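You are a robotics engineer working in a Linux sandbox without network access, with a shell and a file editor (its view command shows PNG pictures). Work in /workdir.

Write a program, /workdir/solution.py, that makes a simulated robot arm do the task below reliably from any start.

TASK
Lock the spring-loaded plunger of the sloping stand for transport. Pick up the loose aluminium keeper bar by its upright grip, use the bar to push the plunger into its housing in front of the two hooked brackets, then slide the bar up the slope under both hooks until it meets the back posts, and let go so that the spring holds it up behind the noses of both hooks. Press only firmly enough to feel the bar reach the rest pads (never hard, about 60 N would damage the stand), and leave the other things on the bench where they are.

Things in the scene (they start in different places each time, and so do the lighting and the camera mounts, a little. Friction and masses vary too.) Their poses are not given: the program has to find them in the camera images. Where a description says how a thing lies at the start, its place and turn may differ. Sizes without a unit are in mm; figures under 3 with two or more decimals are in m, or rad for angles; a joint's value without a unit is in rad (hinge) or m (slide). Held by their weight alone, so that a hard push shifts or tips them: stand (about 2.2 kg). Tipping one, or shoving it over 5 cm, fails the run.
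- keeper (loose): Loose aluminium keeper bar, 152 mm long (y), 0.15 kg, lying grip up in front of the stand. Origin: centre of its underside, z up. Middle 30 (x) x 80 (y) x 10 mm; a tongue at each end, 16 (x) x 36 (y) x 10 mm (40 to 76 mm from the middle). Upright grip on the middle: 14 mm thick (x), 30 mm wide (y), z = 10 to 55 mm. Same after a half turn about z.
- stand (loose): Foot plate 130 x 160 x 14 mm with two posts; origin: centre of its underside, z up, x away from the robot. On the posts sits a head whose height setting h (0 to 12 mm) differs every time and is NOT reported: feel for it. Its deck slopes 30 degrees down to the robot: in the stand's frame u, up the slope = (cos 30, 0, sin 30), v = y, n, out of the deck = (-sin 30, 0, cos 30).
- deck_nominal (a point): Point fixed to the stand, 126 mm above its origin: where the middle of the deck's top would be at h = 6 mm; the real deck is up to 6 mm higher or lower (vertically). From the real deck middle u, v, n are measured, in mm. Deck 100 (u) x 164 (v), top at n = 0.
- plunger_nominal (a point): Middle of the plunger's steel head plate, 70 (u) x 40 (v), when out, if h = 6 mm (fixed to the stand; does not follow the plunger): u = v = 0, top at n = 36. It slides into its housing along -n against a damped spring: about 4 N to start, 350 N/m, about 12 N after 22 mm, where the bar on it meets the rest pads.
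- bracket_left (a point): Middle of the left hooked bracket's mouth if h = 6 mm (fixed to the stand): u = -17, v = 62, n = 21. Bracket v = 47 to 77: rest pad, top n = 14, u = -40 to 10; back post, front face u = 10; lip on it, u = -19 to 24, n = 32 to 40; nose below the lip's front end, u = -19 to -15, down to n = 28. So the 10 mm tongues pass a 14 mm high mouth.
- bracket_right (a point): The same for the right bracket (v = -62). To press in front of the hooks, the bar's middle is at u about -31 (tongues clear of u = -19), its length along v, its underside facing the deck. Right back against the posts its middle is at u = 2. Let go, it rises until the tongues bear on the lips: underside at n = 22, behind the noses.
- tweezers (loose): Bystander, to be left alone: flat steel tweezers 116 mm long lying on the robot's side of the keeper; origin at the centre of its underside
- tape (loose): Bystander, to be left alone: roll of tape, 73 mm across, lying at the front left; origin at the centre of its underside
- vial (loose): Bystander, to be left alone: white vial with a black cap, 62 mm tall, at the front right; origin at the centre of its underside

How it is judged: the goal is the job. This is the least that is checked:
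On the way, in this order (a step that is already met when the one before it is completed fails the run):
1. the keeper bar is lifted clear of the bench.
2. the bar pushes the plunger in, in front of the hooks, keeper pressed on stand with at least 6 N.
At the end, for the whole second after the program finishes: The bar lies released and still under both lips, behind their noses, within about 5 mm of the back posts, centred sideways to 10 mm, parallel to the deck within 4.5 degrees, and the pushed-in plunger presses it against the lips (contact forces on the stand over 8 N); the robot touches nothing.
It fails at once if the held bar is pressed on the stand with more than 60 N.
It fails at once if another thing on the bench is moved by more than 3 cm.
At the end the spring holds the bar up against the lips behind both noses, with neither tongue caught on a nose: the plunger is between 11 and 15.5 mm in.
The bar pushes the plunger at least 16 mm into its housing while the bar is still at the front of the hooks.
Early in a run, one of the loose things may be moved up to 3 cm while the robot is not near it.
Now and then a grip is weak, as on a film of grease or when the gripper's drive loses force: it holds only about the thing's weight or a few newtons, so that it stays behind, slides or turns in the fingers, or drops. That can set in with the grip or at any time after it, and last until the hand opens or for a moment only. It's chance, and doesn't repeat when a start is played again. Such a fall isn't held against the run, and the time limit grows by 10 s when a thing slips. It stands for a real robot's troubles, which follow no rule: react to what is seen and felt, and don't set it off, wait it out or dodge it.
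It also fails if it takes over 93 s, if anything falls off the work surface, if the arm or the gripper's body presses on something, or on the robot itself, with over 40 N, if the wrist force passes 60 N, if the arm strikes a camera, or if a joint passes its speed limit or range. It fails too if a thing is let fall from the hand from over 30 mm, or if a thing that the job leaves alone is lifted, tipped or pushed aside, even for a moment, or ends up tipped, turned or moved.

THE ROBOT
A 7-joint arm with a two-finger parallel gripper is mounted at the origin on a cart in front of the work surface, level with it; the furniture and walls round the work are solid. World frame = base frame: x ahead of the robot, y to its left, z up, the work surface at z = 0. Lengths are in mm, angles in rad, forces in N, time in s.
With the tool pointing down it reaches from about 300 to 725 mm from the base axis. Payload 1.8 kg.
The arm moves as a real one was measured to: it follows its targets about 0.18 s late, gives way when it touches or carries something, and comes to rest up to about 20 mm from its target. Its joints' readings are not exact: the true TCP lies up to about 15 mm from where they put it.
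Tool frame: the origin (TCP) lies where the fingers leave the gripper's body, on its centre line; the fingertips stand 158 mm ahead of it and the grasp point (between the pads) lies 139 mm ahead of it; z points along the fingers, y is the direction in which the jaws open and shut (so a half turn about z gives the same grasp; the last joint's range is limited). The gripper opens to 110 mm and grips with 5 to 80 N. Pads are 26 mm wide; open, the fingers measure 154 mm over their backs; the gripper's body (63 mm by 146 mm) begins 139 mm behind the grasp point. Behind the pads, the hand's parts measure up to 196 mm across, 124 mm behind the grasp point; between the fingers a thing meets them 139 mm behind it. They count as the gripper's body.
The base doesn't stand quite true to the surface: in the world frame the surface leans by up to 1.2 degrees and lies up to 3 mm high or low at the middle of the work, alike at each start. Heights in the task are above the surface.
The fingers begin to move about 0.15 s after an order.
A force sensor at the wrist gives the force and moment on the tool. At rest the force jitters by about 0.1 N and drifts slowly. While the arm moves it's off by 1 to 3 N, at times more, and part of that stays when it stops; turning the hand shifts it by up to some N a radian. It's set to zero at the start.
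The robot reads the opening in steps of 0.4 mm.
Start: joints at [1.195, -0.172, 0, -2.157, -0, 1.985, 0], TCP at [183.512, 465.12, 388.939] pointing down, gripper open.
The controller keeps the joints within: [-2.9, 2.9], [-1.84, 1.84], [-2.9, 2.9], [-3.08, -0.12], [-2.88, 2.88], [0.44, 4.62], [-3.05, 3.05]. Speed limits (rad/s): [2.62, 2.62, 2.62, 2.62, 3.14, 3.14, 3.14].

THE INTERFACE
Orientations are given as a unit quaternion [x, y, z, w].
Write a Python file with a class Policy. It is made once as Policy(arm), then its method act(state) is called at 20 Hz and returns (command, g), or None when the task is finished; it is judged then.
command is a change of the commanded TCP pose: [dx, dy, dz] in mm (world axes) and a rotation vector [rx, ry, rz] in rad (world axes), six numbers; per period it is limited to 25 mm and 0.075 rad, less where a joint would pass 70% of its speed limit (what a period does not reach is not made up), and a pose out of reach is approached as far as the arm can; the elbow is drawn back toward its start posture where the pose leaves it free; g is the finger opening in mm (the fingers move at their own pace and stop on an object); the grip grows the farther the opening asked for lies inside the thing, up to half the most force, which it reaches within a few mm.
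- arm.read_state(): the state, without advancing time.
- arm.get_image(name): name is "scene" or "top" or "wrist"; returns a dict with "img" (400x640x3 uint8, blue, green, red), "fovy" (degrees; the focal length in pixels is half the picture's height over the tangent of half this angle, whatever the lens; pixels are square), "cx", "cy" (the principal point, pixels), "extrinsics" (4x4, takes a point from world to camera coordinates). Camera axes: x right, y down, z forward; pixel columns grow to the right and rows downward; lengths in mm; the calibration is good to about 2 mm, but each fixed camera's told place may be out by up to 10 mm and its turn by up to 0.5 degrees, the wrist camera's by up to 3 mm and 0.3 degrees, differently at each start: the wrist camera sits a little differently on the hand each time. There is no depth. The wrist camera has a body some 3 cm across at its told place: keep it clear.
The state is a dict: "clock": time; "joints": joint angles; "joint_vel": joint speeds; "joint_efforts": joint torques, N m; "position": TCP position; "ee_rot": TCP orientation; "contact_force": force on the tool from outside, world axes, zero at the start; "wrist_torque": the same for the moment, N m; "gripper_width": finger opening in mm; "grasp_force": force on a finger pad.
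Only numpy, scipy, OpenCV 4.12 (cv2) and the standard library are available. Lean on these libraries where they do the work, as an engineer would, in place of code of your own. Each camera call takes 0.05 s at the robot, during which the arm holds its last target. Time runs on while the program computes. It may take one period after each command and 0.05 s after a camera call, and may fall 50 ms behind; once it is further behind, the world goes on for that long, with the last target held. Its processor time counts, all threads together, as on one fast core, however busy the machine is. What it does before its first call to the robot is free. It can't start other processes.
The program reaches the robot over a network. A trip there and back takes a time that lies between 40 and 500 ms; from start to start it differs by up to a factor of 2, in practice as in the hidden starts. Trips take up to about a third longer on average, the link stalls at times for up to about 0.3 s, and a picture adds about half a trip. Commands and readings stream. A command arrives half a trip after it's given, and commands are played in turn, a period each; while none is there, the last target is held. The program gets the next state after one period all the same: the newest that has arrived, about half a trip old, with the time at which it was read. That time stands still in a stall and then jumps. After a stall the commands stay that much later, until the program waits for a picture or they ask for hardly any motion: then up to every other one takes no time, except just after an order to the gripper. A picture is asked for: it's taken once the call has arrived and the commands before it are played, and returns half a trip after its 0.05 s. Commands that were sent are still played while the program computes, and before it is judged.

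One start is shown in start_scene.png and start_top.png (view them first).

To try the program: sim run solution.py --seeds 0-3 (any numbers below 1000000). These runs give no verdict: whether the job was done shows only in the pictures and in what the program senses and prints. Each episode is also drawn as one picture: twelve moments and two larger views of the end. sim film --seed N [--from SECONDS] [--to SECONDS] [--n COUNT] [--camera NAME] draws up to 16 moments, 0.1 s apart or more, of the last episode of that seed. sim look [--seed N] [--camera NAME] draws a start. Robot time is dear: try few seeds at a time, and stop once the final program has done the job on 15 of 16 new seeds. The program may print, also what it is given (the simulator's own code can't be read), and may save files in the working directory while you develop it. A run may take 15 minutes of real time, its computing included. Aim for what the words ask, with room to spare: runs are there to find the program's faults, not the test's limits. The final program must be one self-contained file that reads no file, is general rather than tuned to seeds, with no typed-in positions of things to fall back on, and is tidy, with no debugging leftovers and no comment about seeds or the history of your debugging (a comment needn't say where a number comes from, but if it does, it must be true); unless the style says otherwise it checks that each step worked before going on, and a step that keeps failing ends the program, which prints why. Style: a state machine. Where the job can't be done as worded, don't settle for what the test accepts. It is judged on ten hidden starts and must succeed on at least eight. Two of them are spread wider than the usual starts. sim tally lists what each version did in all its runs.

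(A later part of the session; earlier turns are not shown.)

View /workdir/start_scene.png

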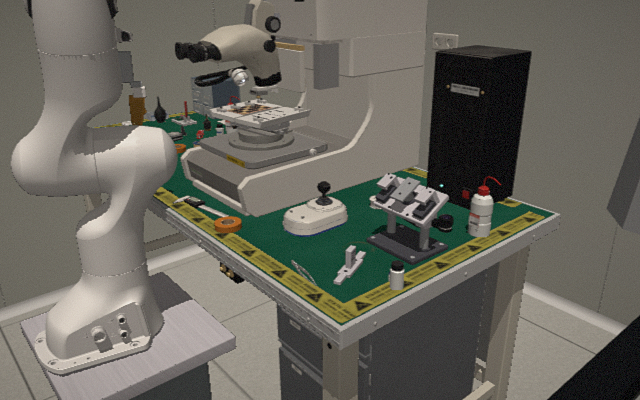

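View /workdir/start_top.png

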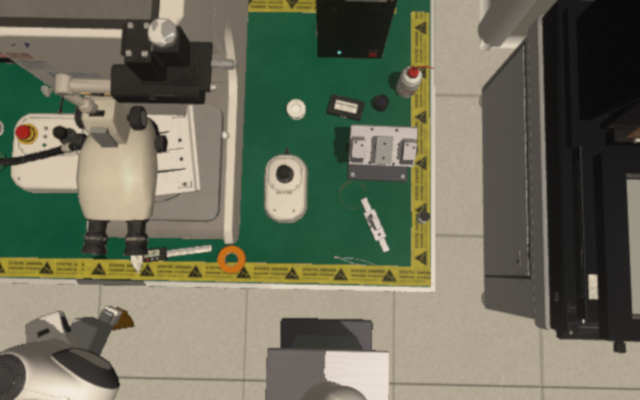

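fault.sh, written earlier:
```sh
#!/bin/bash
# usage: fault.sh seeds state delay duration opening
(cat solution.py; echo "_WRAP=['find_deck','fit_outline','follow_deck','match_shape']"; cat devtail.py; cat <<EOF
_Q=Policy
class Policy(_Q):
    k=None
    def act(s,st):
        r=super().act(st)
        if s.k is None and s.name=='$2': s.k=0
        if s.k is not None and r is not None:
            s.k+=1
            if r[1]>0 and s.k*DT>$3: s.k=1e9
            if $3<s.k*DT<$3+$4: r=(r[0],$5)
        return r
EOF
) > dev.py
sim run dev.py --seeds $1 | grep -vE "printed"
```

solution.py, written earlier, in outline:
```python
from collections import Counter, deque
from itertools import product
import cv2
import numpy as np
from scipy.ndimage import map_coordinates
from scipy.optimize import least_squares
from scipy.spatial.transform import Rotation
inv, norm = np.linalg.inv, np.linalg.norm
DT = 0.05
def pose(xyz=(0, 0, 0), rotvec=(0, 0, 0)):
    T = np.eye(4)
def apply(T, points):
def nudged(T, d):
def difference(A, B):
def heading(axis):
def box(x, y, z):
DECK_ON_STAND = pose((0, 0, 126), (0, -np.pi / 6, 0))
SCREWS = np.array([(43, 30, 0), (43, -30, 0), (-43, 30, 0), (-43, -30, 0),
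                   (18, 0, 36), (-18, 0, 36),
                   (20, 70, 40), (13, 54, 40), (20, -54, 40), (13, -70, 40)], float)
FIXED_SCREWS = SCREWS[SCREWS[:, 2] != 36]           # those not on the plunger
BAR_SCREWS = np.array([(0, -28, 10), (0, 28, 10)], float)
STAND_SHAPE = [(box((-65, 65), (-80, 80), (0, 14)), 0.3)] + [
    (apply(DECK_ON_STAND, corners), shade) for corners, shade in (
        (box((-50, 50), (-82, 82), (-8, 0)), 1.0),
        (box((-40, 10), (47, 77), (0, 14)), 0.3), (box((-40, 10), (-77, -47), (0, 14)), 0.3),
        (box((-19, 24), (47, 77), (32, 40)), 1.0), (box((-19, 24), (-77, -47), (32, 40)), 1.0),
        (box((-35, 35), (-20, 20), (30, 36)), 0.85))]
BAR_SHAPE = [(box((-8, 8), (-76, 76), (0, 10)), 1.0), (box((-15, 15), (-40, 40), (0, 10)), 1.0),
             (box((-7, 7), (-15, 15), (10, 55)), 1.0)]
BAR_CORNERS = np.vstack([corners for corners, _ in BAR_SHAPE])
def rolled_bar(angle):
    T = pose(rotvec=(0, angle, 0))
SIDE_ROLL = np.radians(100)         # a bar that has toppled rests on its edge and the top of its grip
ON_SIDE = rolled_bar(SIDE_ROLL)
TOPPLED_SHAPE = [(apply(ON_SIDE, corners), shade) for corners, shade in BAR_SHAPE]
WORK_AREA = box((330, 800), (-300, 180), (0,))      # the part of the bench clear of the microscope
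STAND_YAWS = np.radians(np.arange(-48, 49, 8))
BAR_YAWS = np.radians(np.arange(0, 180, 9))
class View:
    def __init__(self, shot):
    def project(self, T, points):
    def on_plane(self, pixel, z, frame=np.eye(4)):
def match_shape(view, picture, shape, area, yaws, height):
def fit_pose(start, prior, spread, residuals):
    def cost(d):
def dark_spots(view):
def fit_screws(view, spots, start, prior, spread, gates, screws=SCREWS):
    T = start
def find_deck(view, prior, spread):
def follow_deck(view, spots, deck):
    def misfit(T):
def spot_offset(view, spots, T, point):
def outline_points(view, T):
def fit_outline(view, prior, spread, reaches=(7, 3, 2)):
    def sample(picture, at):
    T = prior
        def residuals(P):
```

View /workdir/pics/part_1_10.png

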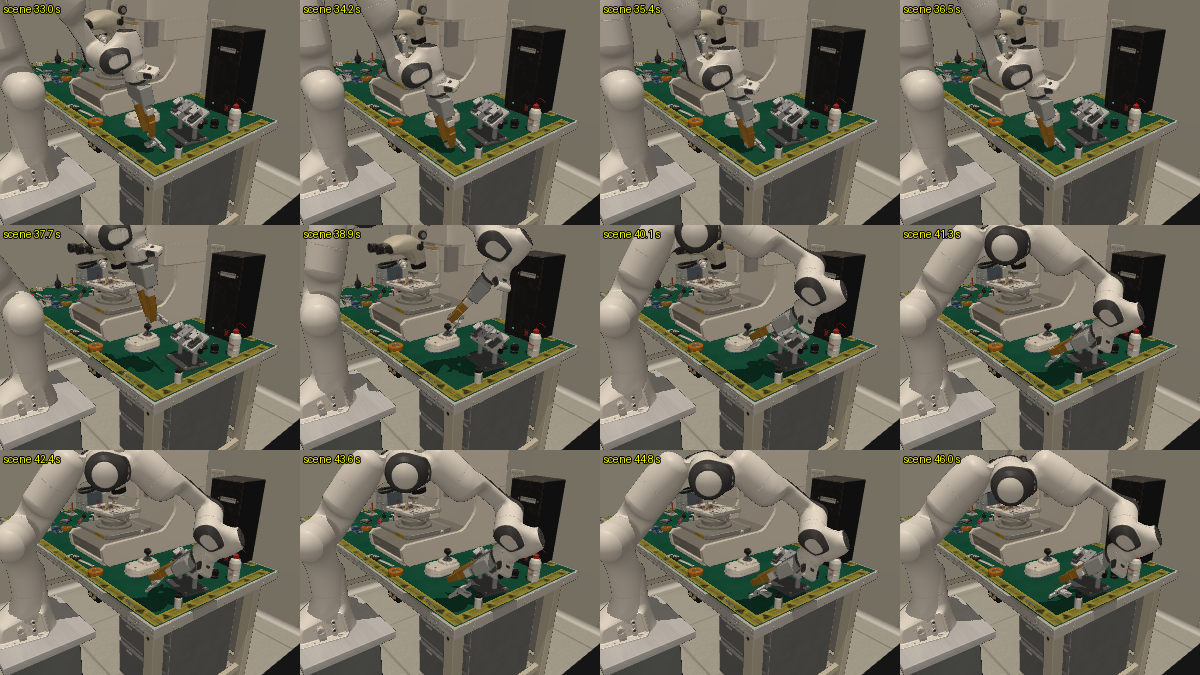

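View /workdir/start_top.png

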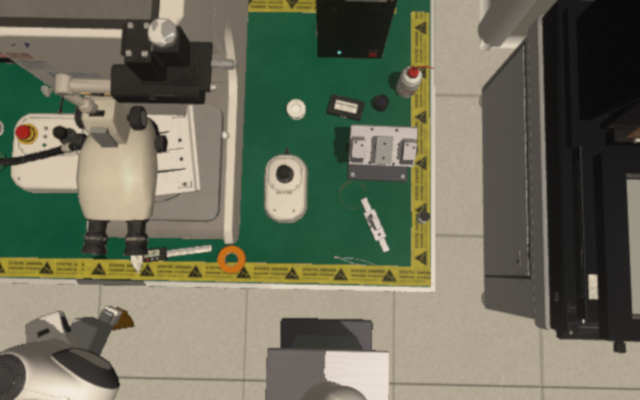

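```bash
cd /workdir && ls -t d | head -4; cat devtail.py; cat a.py; cat fault.sh; sim tally
```

```text
r2357641.pkl
r2339203.pkl
r2312356.pkl
r2275366.pkl

import pickle as _pk, os as _os, time as _tm
np.set_printoptions(precision=2,suppress=True,linewidth=200)
_CALLS=[]
def _wrap(name):
    f=globals()[name]
    def g(*a,**k):
        t=_tm.process_time(); r=f(*a,**k); T=r[-1]
        print('     ',name,np.array(r[:-1]),T[:3,3],Rotation.from_matrix(T[:3,:3]).as_euler('xyz',degrees=True),'%.2fs'%(_tm.process_time()-t)); return r
    globals()[name]=g
for _n in _WRAP: _wrap(_n)
_P=Policy
class Policy(_P):
    def __init__(s,arm):
        super().__init__(arm); s.L=[]; s.I=[]; s.name=''
    def say(s,t):
        if ' ' not in t: s.name=t
        super().say(t)
    def look(s,camera='wrist'):
        v=super().look(camera)
        s.I.append(dict(name=s.name,shot=dict(img=v.img,extrinsics=v.extrinsics,cx=v.centre[0],cy=v.centre[1],fovy=np.degrees(2*np.arctan(200/v.focal))),st=s.state,deck=s.deck,bar=s.bar,held=s.held)); return v
    def act(s,st):
        try: r=super().act(st)
        except Exception:
            import traceback; traceback.print_exc(); r=None
        s.L.append(dict(name=s.name,st=st,target=s.servo.target,cmd=s.servo.commanded,trim=s.servo.trim.copy(),push=np.array(s.servo.push),deck=s.deck,held=s.held,tare=s.tare,g=s.opening))
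        if st['clock']>91 : r=None
        if r is None:
            G=[(l['st']['grasp_force'],l['st']['clock'],l['st']['gripper_width']) for l in s.L if l['name'] in('lift','carry','align','hover','press','enter','slide')]
            if G: print('min grasp',np.array(min(G)),'width',min(g[2] for g in G),max(g[2] for g in G))
            fn='d/r%d.pkl'%(_tm.time()*100%1e7); _pk.dump((s.L,s.I),open(fn,'wb')); print(fn)
        return r
from solution import *
import pickle,sys
np.set_printoptions(precision=1,suppress=True,linewidth=220,floatmode='fixed',sign=' ')
L,I=pickle.load(open(sys.argv[1],'rb'))
names=sys.argv[2].split(',');step=int(sys.argv[3]) if len(sys.argv)>3 else 4
for l in L[::step]:
    if l['name'] not in names: continue
    st=l['st'];H=hand_pose(st);D=l['deck']
    if l['name'] in('align','hover','enter','press','slide','release','retreat'):
        B=inv(D)@H@l['held'];Tg=inv(D)@l['target']@l['held'];F=(st['contact_force']-l['tare'])@D[:3,:3]
        print('%.2f'%st['clock'],l['name'][:5],Tg[:3,3],B[:3,3],np.degrees(Rotation.from_matrix(B[:3,:3]).as_rotvec()),'F',F,'push',l['push']@D[:3,:3],'trim',l['trim'][:3]@D[:3,:3],'M',10*st['wrist_torque']@D[:3,:3],'%.1f %.0f'%(st['gripper_width'],st['grasp_force']))
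    else:
        e=difference(H,l['target']);print('%.2f'%st['clock'],l['name'][:5],l['target'][:3,3],e[:3],np.degrees(e[3:]),'F',st['contact_force']-l['tare'],'trim',l['trim'][:3],np.degrees(l['trim'][3:]),'%.1f %.0f'%(st['gripper_width'],st['grasp_force']))
o=[]
for i in I:
    if i['name']=='survey': continue
    im=cv2.resize(i['shot']['img'][:320,140:500],None,fx=1.4,fy=1.4,interpolation=cv2.INTER_CUBIC);cv2.putText(im,'%s %.1f'%(i['name'],i['st']['clock']),(5,20),0,.6,(0,0,255),2);o.append(im)
while len(o)%4:o.append(o[0]*0)
cv2.imwrite('m.png',np.vstack([np.hstack(o[i:i+4]) for i in range(0,len(o),4)]))
#!/bin/bash
# usage: fault.sh seeds state delay duration opening
(cat solution.py; echo "_WRAP=['find_deck','fit_outline','follow_deck','match_shape']"; cat devtail.py; cat <<EOF
_Q=Policy
class Policy(_Q):
    k=None
    def act(s,st):
        r=super().act(st)
        if s.k is None and s.name=='$2': s.k=0
        if s.k is not None and r is not None:
            s.k+=1
            if r[1]>0 and s.k*DT>$3: s.k=1e9
            if $3<s.k*DT<$3+$4: r=(r[0],$5)
        return r
EOF
) > dev.py
sim run dev.py --seeds $1 | grep -vE "printed"
versions 1-2: 2 runs
version 3, p2.py: 1 runs, on seeds 3; peak wrist force 5 N, highest fall 0 mm, largest shift of a thing to be left alone 0 mm
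version 4, dev.py: 1 runs, on seeds 0; peak wrist force 14 N, highest fall 0 mm, largest shift of a thing to be left alone 0 mm
version 5, dev.py: 4 runs, on seeds 1-4; peak wrist force 20 N, highest fall 0 mm, largest shift of a thing to be left alone 0 mm
version 6, dev.py: 3 runs, on seeds 1-3; peak wrist force 13 N, highest fall 0 mm, largest shift of a thing to be left alone 0 mm
version 7, dev.py: 8 runs, on seeds 10-17; peak wrist force 14 N, highest fall 0 mm, largest shift of a thing to be left alone 0 mm
version 8, dev.py: 1 runs, on seeds 16; peak wrist force 10 N, highest fall 0 mm, largest shift of a thing to be left alone 0 mm
version 9, dev.py: 1 runs, on seeds 12; peak wrist force 3 N, highest fall 167 mm, largest shift of a thing to be left alone 0 mm
version 10, dev.py: 1 runs, on seeds 10; peak wrist force 3 N, highest fall 97 mm, largest shift of a thing to be left alone 0 mm
version 11, dev.py: 1 runs, on seeds 12; peak wrist force 5 N, highest fall 167 mm, largest shift of a thing to be left alone 0 mm
version 12, dev.py: 1 runs, on seeds 10; peak wrist force 6 N, highest fall 119 mm, largest shift of a thing to be left alone 0 mm
version 13, dev.py: 1 runs, on seeds 12; peak wrist force 12 N, highest fall 141 mm, largest shift of a thing to be left alone 0 mm
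version 14, dev.py: 1 runs, on seeds 10; peak wrist force 25 N, highest fall 108 mm, largest shift of a thing to be left alone 0 mm
The program as it stands hasn't run.
```

```bash
cd /workdir && cat > c.py <<'EOF'
from solution import *
import pickle,sys
np.set_printoptions(precision=1,suppress=True,linewidth=220,floatmode='fixed',sign=' ')
for fn in sys.argv[1:]:
    L,I=pickle.load(open(fn,'rb'))
    mount=I[1]['shot']['extrinsics']@hand_pose(I[1]['st'])
    print(fn,'cam in hand',inv(mount)[:3,3])
    S=L[-1]['deck']@inv(DECK_ON_STAND); print('stand',S[:3,3],np.degrees(heading(S[:,0])))
    for l in L[::6]:
        st=l['st'];H=hand_pose(st)
        if l['name']=='stand_up' and st['clock']<70:
            print('%.1f'%st['clock'],H[:3,3],'z',H[:3,2]*10,'hx %.0f q1 %.0f q7 %.0f'%(np.degrees(heading(H[:,0])),np.degrees(st['joints'][0]),np.degrees(st['joints'][6])),'cam',(H@inv(mount))[:3,3],'F',st['contact_force']-l['tare'],'M',st['wrist_torque']*10,l['g'])
EOF
python3 c.py d/r2357641.pkl
```

```text
d/r2357641.pkl cam in hand [  74.6   -8.5 -221.7]
stand [ 644.2 -122.7   -0.4] -11.242470690095754
27.5 [493.0 -64.1 252.5] z [ -0.0  -0.1 -10.0] hx -104 q1 -8 q7 97 cam [ 484.4 -135.6  475.2] F [-0.0 -0.2 -0.3] M [-0.1 -0.3 -0.7] 60
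27.8 [493.7 -64.3 252.1] z [  0.0  -0.1 -10.0] hx -101 q1 -8 q7 94 cam [ 487.4 -135.9  474.9] F [ 0.5  0.4  0.5] M [ 0.3 -0.4 -0.7] 60
28.1 [489.7 -68.7 248.0] z [  0.2  -0.4 -10.0] hx -91 q1 -8 q7 85 cam [ 492.0 -135.4  472.3] F [ 0.6 -0.0 -0.8] M [ 0.1 -0.1 -0.7] 60
28.4 [482.2 -74.1 241.3] z [  0.6  -0.7 -10.0] hx -75 q1 -7 q7 70 cam [ 496.5 -128.8  468.4] F [ 0.5  1.4 -1.2] M [ 1.4  0.8 -0.5] 60
28.7 [470.7 -82.6 233.1] z [ 1.1 -0.9 -9.9] hx -55 q1 -4 q7 50 cam [ 494.9 -118.8  463.0] F [ 0.1  1.3 -0.8] M [ 1.7  2.3 -0.4] 60
29.0 [457.6 -90.4 225.0] z [ 1.7 -0.9 -9.8] hx -35 q1 -2 q7 30 cam [ 484.5 -106.1  456.9] F [ 0.1  1.1 -0.8] M [ 1.9  3.8 -0.3] 60
29.3 [446.8 -95.0 218.8] z [ 2.1 -0.7 -9.7] hx -20 q1 -1 q7 15 cam [470.9 -96.1 451.6] F [-1.4  1.4 -0.5] M [ 1.3  5.2  0.0] 60
29.6 [441.4 -95.4 216.2] z [ 2.3 -0.6 -9.7] hx -14 q1 -1 q7 9 cam [462.8 -91.3 449.2] F [-1.0  1.2  0.1] M [ 0.9  5.4 -0.2] 60
29.9 [444.0 -95.1 187.1] z [ 2.4 -0.6 -9.7] hx -14 q1 -1 q7 9 cam [464.1 -90.6 420.2] F [-1.4  2.5 -0.6] M [ 1.4  5.3 -0.3] 60
30.2 [443.5 -95.2 132.7] z [ 2.4 -0.6 -9.7] hx -14 q1 -3 q7 9 cam [463.2 -90.4 365.9] F [-0.1  1.2 -1.2] M [ 1.4  5.2 -0.0] 60
30.5 [441.2 -95.4  78.9] z [ 2.3 -0.6 -9.7] hx -14 q1 -4 q7 9 cam [461.9 -90.1 312.0] F [-0.7  1.4 -0.7] M [ 1.4  5.6  0.2] 60
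30.8 [439.7 -94.2  59.7] z [ 2.2 -0.6 -9.7] hx -14 q1 -4 q7 9 cam [463.1 -89.2 292.5] F [-0.8  1.3  0.1] M [ 1.4  5.4 -0.1] 60
31.1 [444.7 -91.0  66.9] z [ 2.3 -0.6 -9.7] hx -14 q1 -4 q7 9 cam [465.8 -86.4 300.0] F [-0.4  2.1 -0.4] M [ 1.6  5.2 -0.2] 60
31.4 [445.3 -93.0  70.3] z [ 2.3 -0.7 -9.7] hx -14 q1 -5 q7 9 cam [465.9 -87.7 303.4] F [-0.7  1.9 -0.3] M [ 1.7  5.2 -0.0] 60
31.7 [443.9 -96.0  70.2] z [ 2.3 -0.7 -9.7] hx -14 q1 -6 q7 8 cam [465.1 -90.5 303.2] F [-0.9  1.6 -0.3] M [ 1.4  5.4 -0.1] 60
32.5 [443.8 -92.0  69.0] z [ 2.3 -0.6 -9.7] hx -14 q1 -6 q7 7 cam [466.1 -87.4 301.9] F [-0.1 -0.1 -0.1] M [ 1.4  5.3  0.1] 60
32.7 [443.7 -92.4  68.9] z [ 2.3 -0.6 -9.7] hx -14 q1 -6 q7 7 cam [466.1 -87.7 301.9] F [ 0.0  0.3  0.0] M [ 1.6  4.9  0.1] 60
33.0 [442.4 -93.8  63.7] z [ 2.2 -0.7 -9.7] hx -14 q1 -7 q7 7 cam [465.9 -88.6 296.5] F [-0.2  0.1 -0.1] M [ 1.5  5.2  0.1] 60
33.4 [444.1 -91.1  53.8] z [ 2.2 -0.6 -9.7] hx -14 q1 -7 q7 7 cam [467.5 -85.5 286.6] F [-0.7  0.6  0.6] M [ 1.4  5.3 -0.2] 60
33.6 [446.0 -89.2  38.9] z [ 2.2 -0.6 -9.7] hx -13 q1 -8 q7 7 cam [469.5 -83.2 271.7] F [ 0.3 -0.1  0.5] M [ 1.5  5.2  0.2] 60
34.0 [446.9 -88.6  23.5] z [ 2.2 -0.6 -9.7] hx -13 q1 -8 q7 7 cam [470.4 -82.7 256.3] F [-0.1 -0.0  0.1] M [ 1.5  5.0  0.0] 60
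34.2 [447.9 -88.3  11.5] z [ 2.2 -0.6 -9.7] hx -13 q1 -9 q7 7 cam [472.1 -82.7 244.3] F [-0.3 -0.2  0.4] M [ 1.4  5.2  0.3] 60
34.5 [449.2 -87.7   3.9] z [ 2.2 -0.6 -9.7] hx -13 q1 -9 q7 7 cam [473.3 -82.3 236.7] F [ 0.0 -0.5  0.5] M [ 1.0  5.4  0.1] 60
34.9 [449.8 -88.0   3.5] z [ 2.2 -0.6 -9.7] hx -13 q1 -9 q7 7 cam [473.7 -82.6 236.3] F [-1.2  0.1  2.0] M [ 2.1  7.8  0.1] 0
35.1 [449.8 -88.0   3.6] z [ 2.2 -0.6 -9.7] hx -13 q1 -9 q7 7 cam [473.7 -82.6 236.3] F [-1.3 -0.0  1.9] M [ 2.3  8.1  0.1] 0
35.5 [451.1 -88.1   4.2] z [ 2.2 -0.6 -9.7] hx -13 q1 -10 q7 8 cam [474.1 -82.7 237.1] F [-0.4 -0.1  0.6] M [ 1.8  5.2 -0.1] 0
35.8 [451.1 -88.1   4.2] z [ 2.2 -0.6 -9.7] hx -13 q1 -10 q7 8 cam [474.1 -82.7 237.1] F [-0.3 -0.0  0.7] M [ 2.0  5.1 -0.2] 0
36.0 [451.1 -88.2   4.2] z [ 2.2 -0.6 -9.7] hx -13 q1 -10 q7 8 cam [474.1 -82.7 237.1] F [-0.3  0.0  0.7] M [ 2.0  5.3 -0.0] 0
36.4 [451.1 -88.2   4.2] z [ 2.2 -0.6 -9.7] hx -13 q1 -10 q7 8 cam [474.1 -82.7 237.1] F [-0.3 -0.0  0.7] M [ 1.7  5.3 -0.1] 0
36.6 [451.1 -86.9  19.8] z [ 2.2 -0.6 -9.7] hx -14 q1 -10 q7 7 cam [474.4 -82.7 252.7] F [ 1.1 -1.0 -2.1] M [ 2.1  7.1  0.1] 0
37.0 [451.2 -90.4  80.5] z [ 2.2 -0.6 -9.7] hx -14 q1 -10 q7 6 cam [475.5 -85.0 313.3] F [-0.2 -0.3 -1.4] M [ 2.0  6.6  0.1] 0
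37.2 [454.1 -93.9 161.7] z [ 2.2 -0.7 -9.7] hx -14 q1 -10 q7 5 cam [476.8 -87.7 394.5] F [-0.0 -0.0 -1.0] M [ 1.8  6.6  0.1] 0
37.6 [456.0 -93.4 220.9] z [ 2.4 -0.7 -9.7] hx -14 q1 -10 q7 5 cam [476.1 -87.7 454.0] F [ 0.4 -0.2  1.1] M [ 1.7  6.5 -0.1] 0
37.9 [451.4 -85.5 217.6] z [ 2.0 -0.3 -9.8] hx -16 q1 -10 q7 5 cam [480.9 -89.9 449.8] F [-0.6  0.2 -1.8] M [ 1.4  7.4  0.2] 0
38.1 [452.6 -82.8 216.4] z [  0.7   0.6 -10.0] hx -23 q1 -10 q7 8 cam [ 508.4 -117.8  441.0] F [-0.5 -0.8  0.2] M [-1.8  2.7 -0.0] 0
38.5 [455.4 -79.3 219.1] z [-0.8  2.4 -9.7] hx -33 q1 -12 q7 13 cam [ 539.9 -165.6  419.6] F [-0.1 -0.1  0.3] M [-6.8 -1.6  0.1] 0
38.8 [462.6 -74.2 217.2] z [-2.1  4.5 -8.7] hx -45 q1 -16 q7 19 cam [ 561.9 -215.8  374.8] F [ 0.6  0.5 -1.1] M [-12.7  -5.6  -0.1] 0
39.0 [470.4 -71.3 212.2] z [-2.6  6.4 -7.2] hx -57 q1 -22 q7 27 cam [ 565.5 -254.9  321.8] F [ 0.5  0.4 -1.5] M [-18.7  -7.3   0.1] 0
39.3 [475.2 -71.7 207.6] z [-2.7  7.5 -6.0] hx -69 q1 -26 q7 33 cam [ 558.2 -277.5  281.9] F [ 0.9 -0.3 -1.8] M [-22.1  -7.4   0.3] 0
39.6 [477.0 -68.9 204.0] z [-2.7  7.6 -5.9] hx -69 q1 -28 q7 34 cam [ 560.1 -276.5  273.3] F [ 0.5  0.0 -0.0] M [-20.7  -6.9   0.3] 0
39.9 [477.6 -66.0 168.9] z [-2.7  7.5 -6.0] hx -69 q1 -29 q7 33 cam [ 561.8 -271.8  241.9] F [ 0.1  1.4 -0.3] M [-21.1  -7.0   0.2] 0
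40.2 [475.2 -67.7 106.6] z [-2.7  7.6 -6.0] hx -70 q1 -30 q7 30 cam [ 558.8 -274.0  178.9] F [ 0.1 -0.1 -0.5] M [-22.5  -7.2   0.4] 0
40.5 [472.8 -64.9  66.9] z [-2.8  7.6 -5.9] hx -68 q1 -32 q7 27 cam [ 558.3 -271.4  136.4] F [-2.8  1.7  4.7] M [-11.4  -4.1   6.4] 0
40.9 [473.8 -64.9  67.2] z [-2.7  7.7 -5.8] hx -67 q1 -33 q7 27 cam [ 558.6 -271.8  136.2] F [-1.6  0.2  3.4] M [-16.2  -5.5   3.7] 0
41.1 [473.6 -65.4  66.4] z [-2.7  7.7 -5.8] hx -67 q1 -34 q7 27 cam [ 559.2 -272.0  135.4] F [-3.0 -0.1  8.7] M [-7.4 -4.8  6.2] 0
41.5 [473.7 -65.2  66.1] z [-2.7  7.7 -5.8] hx -66 q1 -35 q7 27 cam [ 559.4 -272.0  134.3] F [-4.5  0.1 13.9] M [ 1.3 -4.4  8.4] 0
41.7 [473.8 -65.1  66.0] z [-2.7  7.7 -5.8] hx -66 q1 -36 q7 27 cam [ 559.6 -272.1  133.7] F [-4.2  0.2 15.5] M [ 4.4 -4.7  8.5] 0
42.0 [473.0 -66.5  65.2] z [-2.8  7.6 -5.8] hx -66 q1 -36 q7 27 cam [ 560.2 -272.4  134.4] F [-4.6  0.3 15.9] M [ 4.9 -4.1  9.0] 0
42.4 [472.9 -66.6  65.4] z [-2.8  7.6 -5.8] hx -66 q1 -37 q7 28 cam [ 560.1 -272.4  134.7] F [-5.5  0.4 16.7] M [ 6.5 -3.1 10.7] 0
42.7 [473.3 -65.7  66.1] z [-2.8  7.7 -5.8] hx -66 q1 -37 q7 29 cam [ 559.6 -272.3  134.3] F [-7.0  1.2 18.0] M [ 8.9 -1.8 12.7] 0
42.9 [473.2 -65.3  66.5] z [-2.8  7.7 -5.8] hx -67 q1 -38 q7 29 cam [ 559.2 -272.2  134.4] F [-6.6  1.0 19.1] M [10.4 -2.6 12.0] 60
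43.3 [472.8 -66.1  66.2] z [-2.8  7.6 -5.8] hx -67 q1 -38 q7 29 cam [ 559.5 -272.3  134.9] F [-6.5  1.0 19.7] M [11.8 -2.5 12.1] 60
43.6 [472.5 -66.3  65.8] z [-2.8  7.6 -5.8] hx -67 q1 -38 q7 29 cam [ 559.6 -272.4  134.7] F [-7.1  1.1 21.8] M [16.1 -0.7 13.2] 60
43.9 [472.8 -65.7  66.2] z [-2.8  7.7 -5.8] hx -67 q1 -39 q7 29 cam [ 559.3 -272.3  134.3] F [-8.0  1.6 22.6] M [ 18.5   0.7  15.3] 60
44.2 [472.8 -65.4  66.6] z [-2.8  7.7 -5.8] hx -68 q1 -39 q7 30 cam [ 559.0 -272.2  134.3] F [-8.1  1.6 23.8] M [ 19.7   0.2  15.0] 60
44.4 [475.4 -67.5  66.4] z [-2.8  7.6 -5.8] hx -69 q1 -39 q7 31 cam [ 560.9 -274.2  135.4] F [-6.3  3.3 21.4] M [18.2 -1.8 12.0] 60
44.7 [480.6 -79.5  59.9] z [-2.8  7.6 -5.9] hx -71 q1 -40 q7 33 cam [ 564.2 -286.0  131.5] F [-2.2 -0.4  5.7] M [-12.1  -2.2   6.0] 60
45.0 [487.4 -98.9  39.3] z [-2.7  7.6 -6.0] hx -75 q1 -41 q7 34 cam [ 567.3 -306.7  111.6] F [-1.3 -0.2  0.3] M [-19.5  -4.4   3.4] 60
51.8 [ 446.2 -102.6  227.5] z [ -0.1  -0.1 -10.0] hx 20 q1 -19 q7 -33 cam [515.3 -67.5 448.4] F [-1.2 -0.2  0.1] M [-0.3  0.0 -0.0] 60
52.1 [ 446.3 -102.6  227.5] z [ -0.1  -0.1 -10.0] hx 20 q1 -19 q7 -33 cam [515.3 -67.5 448.4] F [-1.1 -0.2  0.1] M [-0.2  0.3  0.1] 60
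52.4 [ 448.8 -103.1  225.9] z [ -0.0  -0.1 -10.0] hx 15 q1 -19 q7 -28 cam [519.9 -74.1 446.9] F [-0.6 -0.2  0.3] M [-0.3  0.3  0.1] 60
52.7 [ 456.0 -104.5  223.6] z [ -0.0  -0.1 -10.0] hx 3 q1 -19 q7 -17 cam [530.7 -90.5 445.0] F [-0.9  1.0 -0.4] M [-0.1  0.4 -0.1] 60
53.0 [ 466.0 -110.4  221.3] z [ -0.0  -0.1 -10.0] hx -14 q1 -20 q7 -0 cam [ 540.6 -119.0  442.9] F [-0.2 -0.2 -0.8] M [-0.3  0.2  0.0] 60
53.3 [ 477.4 -116.5  218.3] z [ -0.0  -0.1 -10.0] hx -33 q1 -21 q7 19 cam [ 544.5 -148.9  440.2] F [ 0.8  0.1  0.0] M [-0.0  0.0 -0.3] 60
53.6 [ 489.0 -123.3  215.1] z [ -0.0  -0.1 -10.0] hx -53 q1 -21 q7 38 cam [ 541.2 -175.7  437.1] F [ 1.1 -0.5  0.3] M [-0.1 -0.2 -0.3] 60
53.9 [ 498.5 -130.7  212.2] z [ -0.1  -0.2 -10.0] hx -69 q1 -22 q7 55 cam [ 534.1 -193.7  434.8] F [ 0.5 -0.9 -0.2] M [-0.2 -0.5 -0.5] 60
54.2 [ 504.6 -133.6  210.5] z [ -0.1  -0.2 -10.0] hx -78 q1 -22 q7 64 cam [ 530.4 -200.3  433.3] F [ 1.8 -0.9  0.2] M [-0.0 -0.6 -0.6] 60
54.5 [ 505.9 -136.6  200.0] z [ -0.0  -0.3 -10.0] hx -78 q1 -22 q7 64 cam [ 530.3 -201.2  423.6] F [ 0.3 -1.4  0.9] M [ 0.3 -0.2 -0.6] 60
54.8 [ 505.2 -136.7  152.3] z [ -0.0  -0.3 -10.0] hx -78 q1 -21 q7 65 cam [ 529.7 -200.6  376.1] F [ 1.8  0.1 -0.2] M [ 0.4 -0.4 -0.6] 60
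55.1 [ 504.1 -136.6   93.6] z [ -0.0  -0.3 -10.0] hx -78 q1 -21 q7 66 cam [ 528.9 -200.8  317.3] F [ 1.4 -0.7 -0.1] M [ 0.4 -0.4 -0.4] 60
55.4 [ 502.5 -136.3   54.2] z [ -0.1  -0.3 -10.0] hx -78 q1 -20 q7 66 cam [ 528.7 -201.7  277.4] F [ 1.7 -0.8 -1.4] M [ 0.6 -0.6 -0.5] 60
55.7 [ 504.5 -137.9   56.8] z [ -0.0  -0.3 -10.0] hx -78 q1 -20 q7 66 cam [ 529.3 -202.7  280.4] F [ 0.5 -0.5 -0.3] M [ 0.4  0.0 -0.5] 60
56.0 [ 507.0 -139.1   61.8] z [  0.0  -0.3 -10.0] hx -78 q1 -20 q7 66 cam [ 529.6 -203.9  285.6] F [ 1.2 -1.2  0.6] M [ 0.3 -0.1 -0.4] 60
56.3 [ 507.7 -138.0   63.3] z [  0.1  -0.2 -10.0] hx -78 q1 -19 q7 66 cam [ 529.6 -203.9  286.8] F [ 1.3 -0.9  0.0] M [ 0.3  0.0 -0.4] 60
56.6 [ 507.5 -136.8   64.1] z [  0.1  -0.2 -10.0] hx -78 q1 -19 q7 65 cam [ 529.4 -203.7  287.4] F [ 1.3 -0.9 -0.2] M [ 0.2 -0.0 -0.4] 60
56.9 [ 507.1 -135.8   64.5] z [  0.1  -0.2 -10.0] hx -78 q1 -18 q7 65 cam [ 529.2 -203.5  287.5] F [ 1.2 -0.9  0.1] M [-0.0 -0.1 -0.6] 60
57.6 [ 506.5 -134.4   64.8] z [  0.1  -0.1 -10.0] hx -78 q1 -18 q7 64 cam [ 529.0 -203.1  287.5] F [ 0.1  0.0  0.1] M [ 0.0  0.0 -0.3] 60
57.9 [ 506.0 -134.2   64.5] z [  0.0  -0.1 -10.0] hx -78 q1 -18 q7 64 cam [ 528.7 -202.9  287.1] F [-0.2 -0.3  0.3] M [-0.1 -0.3 -0.5] 60
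58.2 [ 503.1 -131.5   59.8] z [ -0.0  -0.1 -10.0] hx -78 q1 -17 q7 64 cam [ 527.7 -200.5  282.0] F [ 0.2 -0.3  0.1] M [ 0.1 -0.1 -0.5] 60
58.5 [ 503.8 -129.3   47.4] z [ -0.0  -0.1 -10.0] hx -78 q1 -17 q7 64 cam [ 528.8 -198.5  269.6] F [-0.0  0.3 -0.3] M [-0.0 -0.2 -0.7] 60
58.8 [ 504.9 -128.2   32.4] z [ -0.0  -0.1 -10.0] hx -78 q1 -17 q7 64 cam [ 530.1 -197.7  254.4] F [-0.7 -0.2 -0.3] M [-0.0 -0.4 -0.5] 60
59.1 [ 506.0 -127.4   17.2] z [ -0.0  -0.1 -10.0] hx -78 q1 -16 q7 65 cam [ 531.1 -197.2  239.2] F [ 0.2  0.1 -0.4] M [-0.3 -0.4 -0.4] 60
59.4 [ 506.8 -126.9    6.3] z [ -0.0  -0.0 -10.0] hx -78 q1 -16 q7 65 cam [ 531.9 -196.9  228.3] F [-0.2  0.3 -0.0] M [-0.1 -0.1 -0.7] 60
59.7 [ 506.4 -127.3    1.3] z [ -0.0  -0.0 -10.0] hx -78 q1 -16 q7 65 cam [ 531.7 -197.4  223.1] F [ 0.2  0.2  0.0] M [ 0.0  0.0 -0.6] 60
60.0 [ 506.3 -130.1    1.5] z [ -0.0  -0.1 -10.0] hx -78 q1 -16 q7 65 cam [ 531.2 -200.1  223.5] F [-0.1 -0.1  0.1] M [-0.1 -0.3 -0.3] 60
60.3 [ 507.1 -130.0    1.8] z [ -0.0  -0.1 -10.0] hx -78 q1 -16 q7 65 cam [ 531.6 -199.8  223.8] F [ 0.2 -0.1  0.0] M [-0.2 -0.3 -0.4] 60
60.6 [ 508.1 -128.7    2.0] z [ -0.0  -0.1 -10.0] hx -78 q1 -16 q7 65 cam [ 532.5 -198.3  224.2] F [ 0.1  0.3  0.1] M [-0.3 -0.2 -0.5] 0
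60.9 [ 508.4 -129.3    2.2] z [  0.0  -0.1 -10.0] hx -78 q1 -16 q7 65 cam [ 532.5 -198.8  224.3] F [-0.0  0.3  0.0] M [-0.3 -0.0 -0.5] 0
61.2 [ 508.3 -129.8    2.2] z [  0.0  -0.1 -10.0] hx -78 q1 -16 q7 65 cam [ 532.4 -199.4  224.3] F [ 0.2  0.4 -0.1] M [ 0.7 -0.2 -0.7] 0
61.5 [ 508.3 -129.8    2.2] z [  0.0  -0.1 -10.0] hx -78 q1 -16 q7 65 cam [ 532.4 -199.3  224.4] F [ 0.2  0.1  0.1] M [-0.1 -0.3 -0.7] 0
61.8 [ 508.3 -129.8    2.2] z [  0.0  -0.1 -10.0] hx -78 q1 -16 q7 65 cam [ 532.4 -199.2  224.4] F [ 0.2  0.2  0.1] M [ 0.3 -0.2 -0.7] 0
62.1 [ 511.2 -130.3    7.4] z [  0.0  -0.1 -10.0] hx -78 q1 -16 q7 65 cam [ 534.1 -199.8  229.7] F [ 0.3 -0.1 -2.9] M [-0.4 -0.2 -0.3] 0
62.4 [ 514.5 -132.2   53.9] z [  0.0  -0.1 -10.0] hx -78 q1 -16 q7 65 cam [ 537.7 -201.4  276.3] F [ 1.0  1.6 -2.4] M [-0.4 -0.2 -0.4] 0
62.7 [ 514.6 -133.5  126.2] z [  0.0  -0.1 -10.0] hx -78 q1 -16 q7 65 cam [ 537.6 -202.0  348.9] F [ 1.0 -0.3 -1.7] M [-0.3 -0.1 -0.4] 0
63.0 [ 513.6 -133.3  196.6] z [  0.1  -0.2 -10.0] hx -78 q1 -15 q7 65 cam [ 535.2 -201.0  419.6] F [ 0.3 -1.0 -0.9] M [-0.3  0.3 -0.6] 0
63.3 [ 514.2 -132.6  225.7] z [  0.2  -0.2 -10.0] hx -78 q1 -15 q7 64 cam [ 534.5 -199.7  449.0] F [-0.5 -0.4 -0.5] M [-0.4  0.7 -0.7] 0
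63.6 [ 509.3 -127.0  217.4] z [  0.0  -0.1 -10.0] hx -70 q1 -15 q7 57 cam [ 541.6 -191.4  440.1] F [ 0.4  0.6 -1.4] M [-0.4  0.1 -0.5] 0
63.9 [ 509.2 -119.9  216.2] z [  0.0  -0.1 -10.0] hx -56 q1 -14 q7 44 cam [ 556.8 -175.3  438.6] F [-0.4  0.5 -1.5] M [-0.6 -0.2 -0.4] 0
64.2 [ 506.6 -109.3  216.7] z [  0.1  -0.1 -10.0] hx -38 q1 -12 q7 26 cam [ 569.3 -147.3  439.0] F [-0.2  1.0 -1.9] M [-0.3  0.0 -0.0] 0
64.5 [502.8 -97.0 217.0] z [  0.1  -0.0 -10.0] hx -17 q1 -10 q7 7 cam [ 575.3 -110.4  439.1] F [-1.2  1.1 -2.1] M [-0.5  0.2 -0.0] 0
64.8 [499.8 -87.3 217.0] z [  0.1  -0.0 -10.0] hx -1 q1 -9 q7 -9 cam [573.3 -79.5 439.1] F [-1.1  1.0 -1.6] M [-0.2  0.0  0.2] 0
65.1 [497.5 -78.3 217.2] z [  0.1   0.0 -10.0] hx 14 q1 -7 q7 -23 cam [566.7 -51.9 439.3] F [-2.5  1.0 -1.5] M [-0.2  0.2  0.3] 0
65.4 [496.9 -75.4 216.9] z [  0.1   0.1 -10.0] hx 17 q1 -7 q7 -26 cam [564.0 -48.7 439.5] F [-1.6  1.6 -1.6] M [-0.6 -0.0  0.0] 0
65.7 [494.8 -73.0 216.4] z [ 0.4  1.1 -9.9] hx 23 q1 -7 q7 -38 cam [550.8 -60.5 443.3] F [-1.9  0.7 -0.4] M [-3.6  1.3  0.1] 0
66.0 [492.6 -68.0 217.3] z [ 0.9  2.5 -9.6] hx 31 q1 -7 q7 -56 cam [530.1 -78.8 448.1] F [-2.6  0.6 -1.0] M [-7.8  2.5  0.1] 0
66.3 [482.1 -54.6 218.2] z [ 1.1  4.5 -8.9] hx 43 q1 -7 q7 -81 cam [ 500.4 -102.0  446.6] F [-1.7  1.1 -1.6] M [-13.1   4.7   0.7] 0
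66.6 [475.9 -39.5 221.3] z [ 0.5  6.4 -7.6] hx 56 q1 -9 q7 -104 cam [ 491.6 -129.0  437.0] F [-2.5  0.5 -0.5] M [-18.4   1.7   0.1] 0
66.9 [474.6 -33.6 220.6] z [-0.6  7.8 -6.2] hx 71 q1 -15 q7 -125 cam [ 495.9 -161.0  415.9] F [-3.8  0.4 -1.0] M [-22.9  -1.3   0.6] 0
67.2 [475.5 -26.5 215.4] z [-1.9  8.5 -4.9] hx 88 q1 -22 q7 -137 cam [ 510.4 -179.2  389.2] F [-3.2 -0.9 -0.8] M [-25.1  -5.0   0.6] 0
67.5 [481.7 -15.3 215.6] z [-2.9  8.8 -3.8] hx 107 q1 -27 q7 -144 cam [ 529.0 -185.3  369.4] F [-2.9  0.0 -1.0] M [-25.1  -8.0  -0.4] 0
67.8 [480.4 -18.5 211.3] z [-3.1  8.8 -3.7] hx 111 q1 -29 q7 -145 cam [ 531.7 -190.1  362.0] F [-3.0 -0.3  0.2] M [-24.5  -7.9   0.8] 0
68.1 [477.2 -21.6 177.9] z [-3.1  8.7 -3.9] hx 110 q1 -31 q7 -147 cam [ 527.9 -189.9  332.5] F [-3.2  0.1 -0.1] M [-24.4  -8.3   0.3] 0
68.4 [475.4 -20.1 118.4] z [-3.1  8.7 -3.9] hx 110 q1 -32 q7 -149 cam [ 526.5 -188.5  272.7] F [-2.1 -0.1  0.3] M [-25.4  -8.6   0.3] 0
68.7 [467.4 -18.9  82.3] z [-3.2  8.7 -3.7] hx 113 q1 -34 q7 -152 cam [ 519.6 -190.0  233.2] F [-9.1  0.8  8.0] M [-14.1  -8.3   8.8] 0
69.0 [470.9 -21.3  69.7] z [-3.1  8.7 -3.8] hx 114 q1 -35 q7 -152 cam [ 521.2 -191.8  221.9] F [-4.7 -0.2 -0.7] M [-25.3  -7.9   2.0] 0
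69.3 [472.0 -20.2  52.5] z [-3.2  8.7 -3.8] hx 114 q1 -35 q7 -152 cam [ 523.3 -189.3  206.0] F [-6.4 -0.6  1.3] M [-22.8  -9.3   3.3] 0
69.6 [469.0 -21.6  50.1] z [-3.3  8.7 -3.8] hx 115 q1 -37 q7 -152 cam [ 521.4 -191.4  202.5] F [-8.2  0.1  5.4] M [-16.2  -7.0   7.8] 0
69.9 [469.3 -22.4  46.1] z [-3.2  8.7 -3.8] hx 115 q1 -38 q7 -152 cam [ 520.6 -192.8  198.2] F [-8.0 -0.4  6.3] M [-16.2  -8.3   6.7] 0
```

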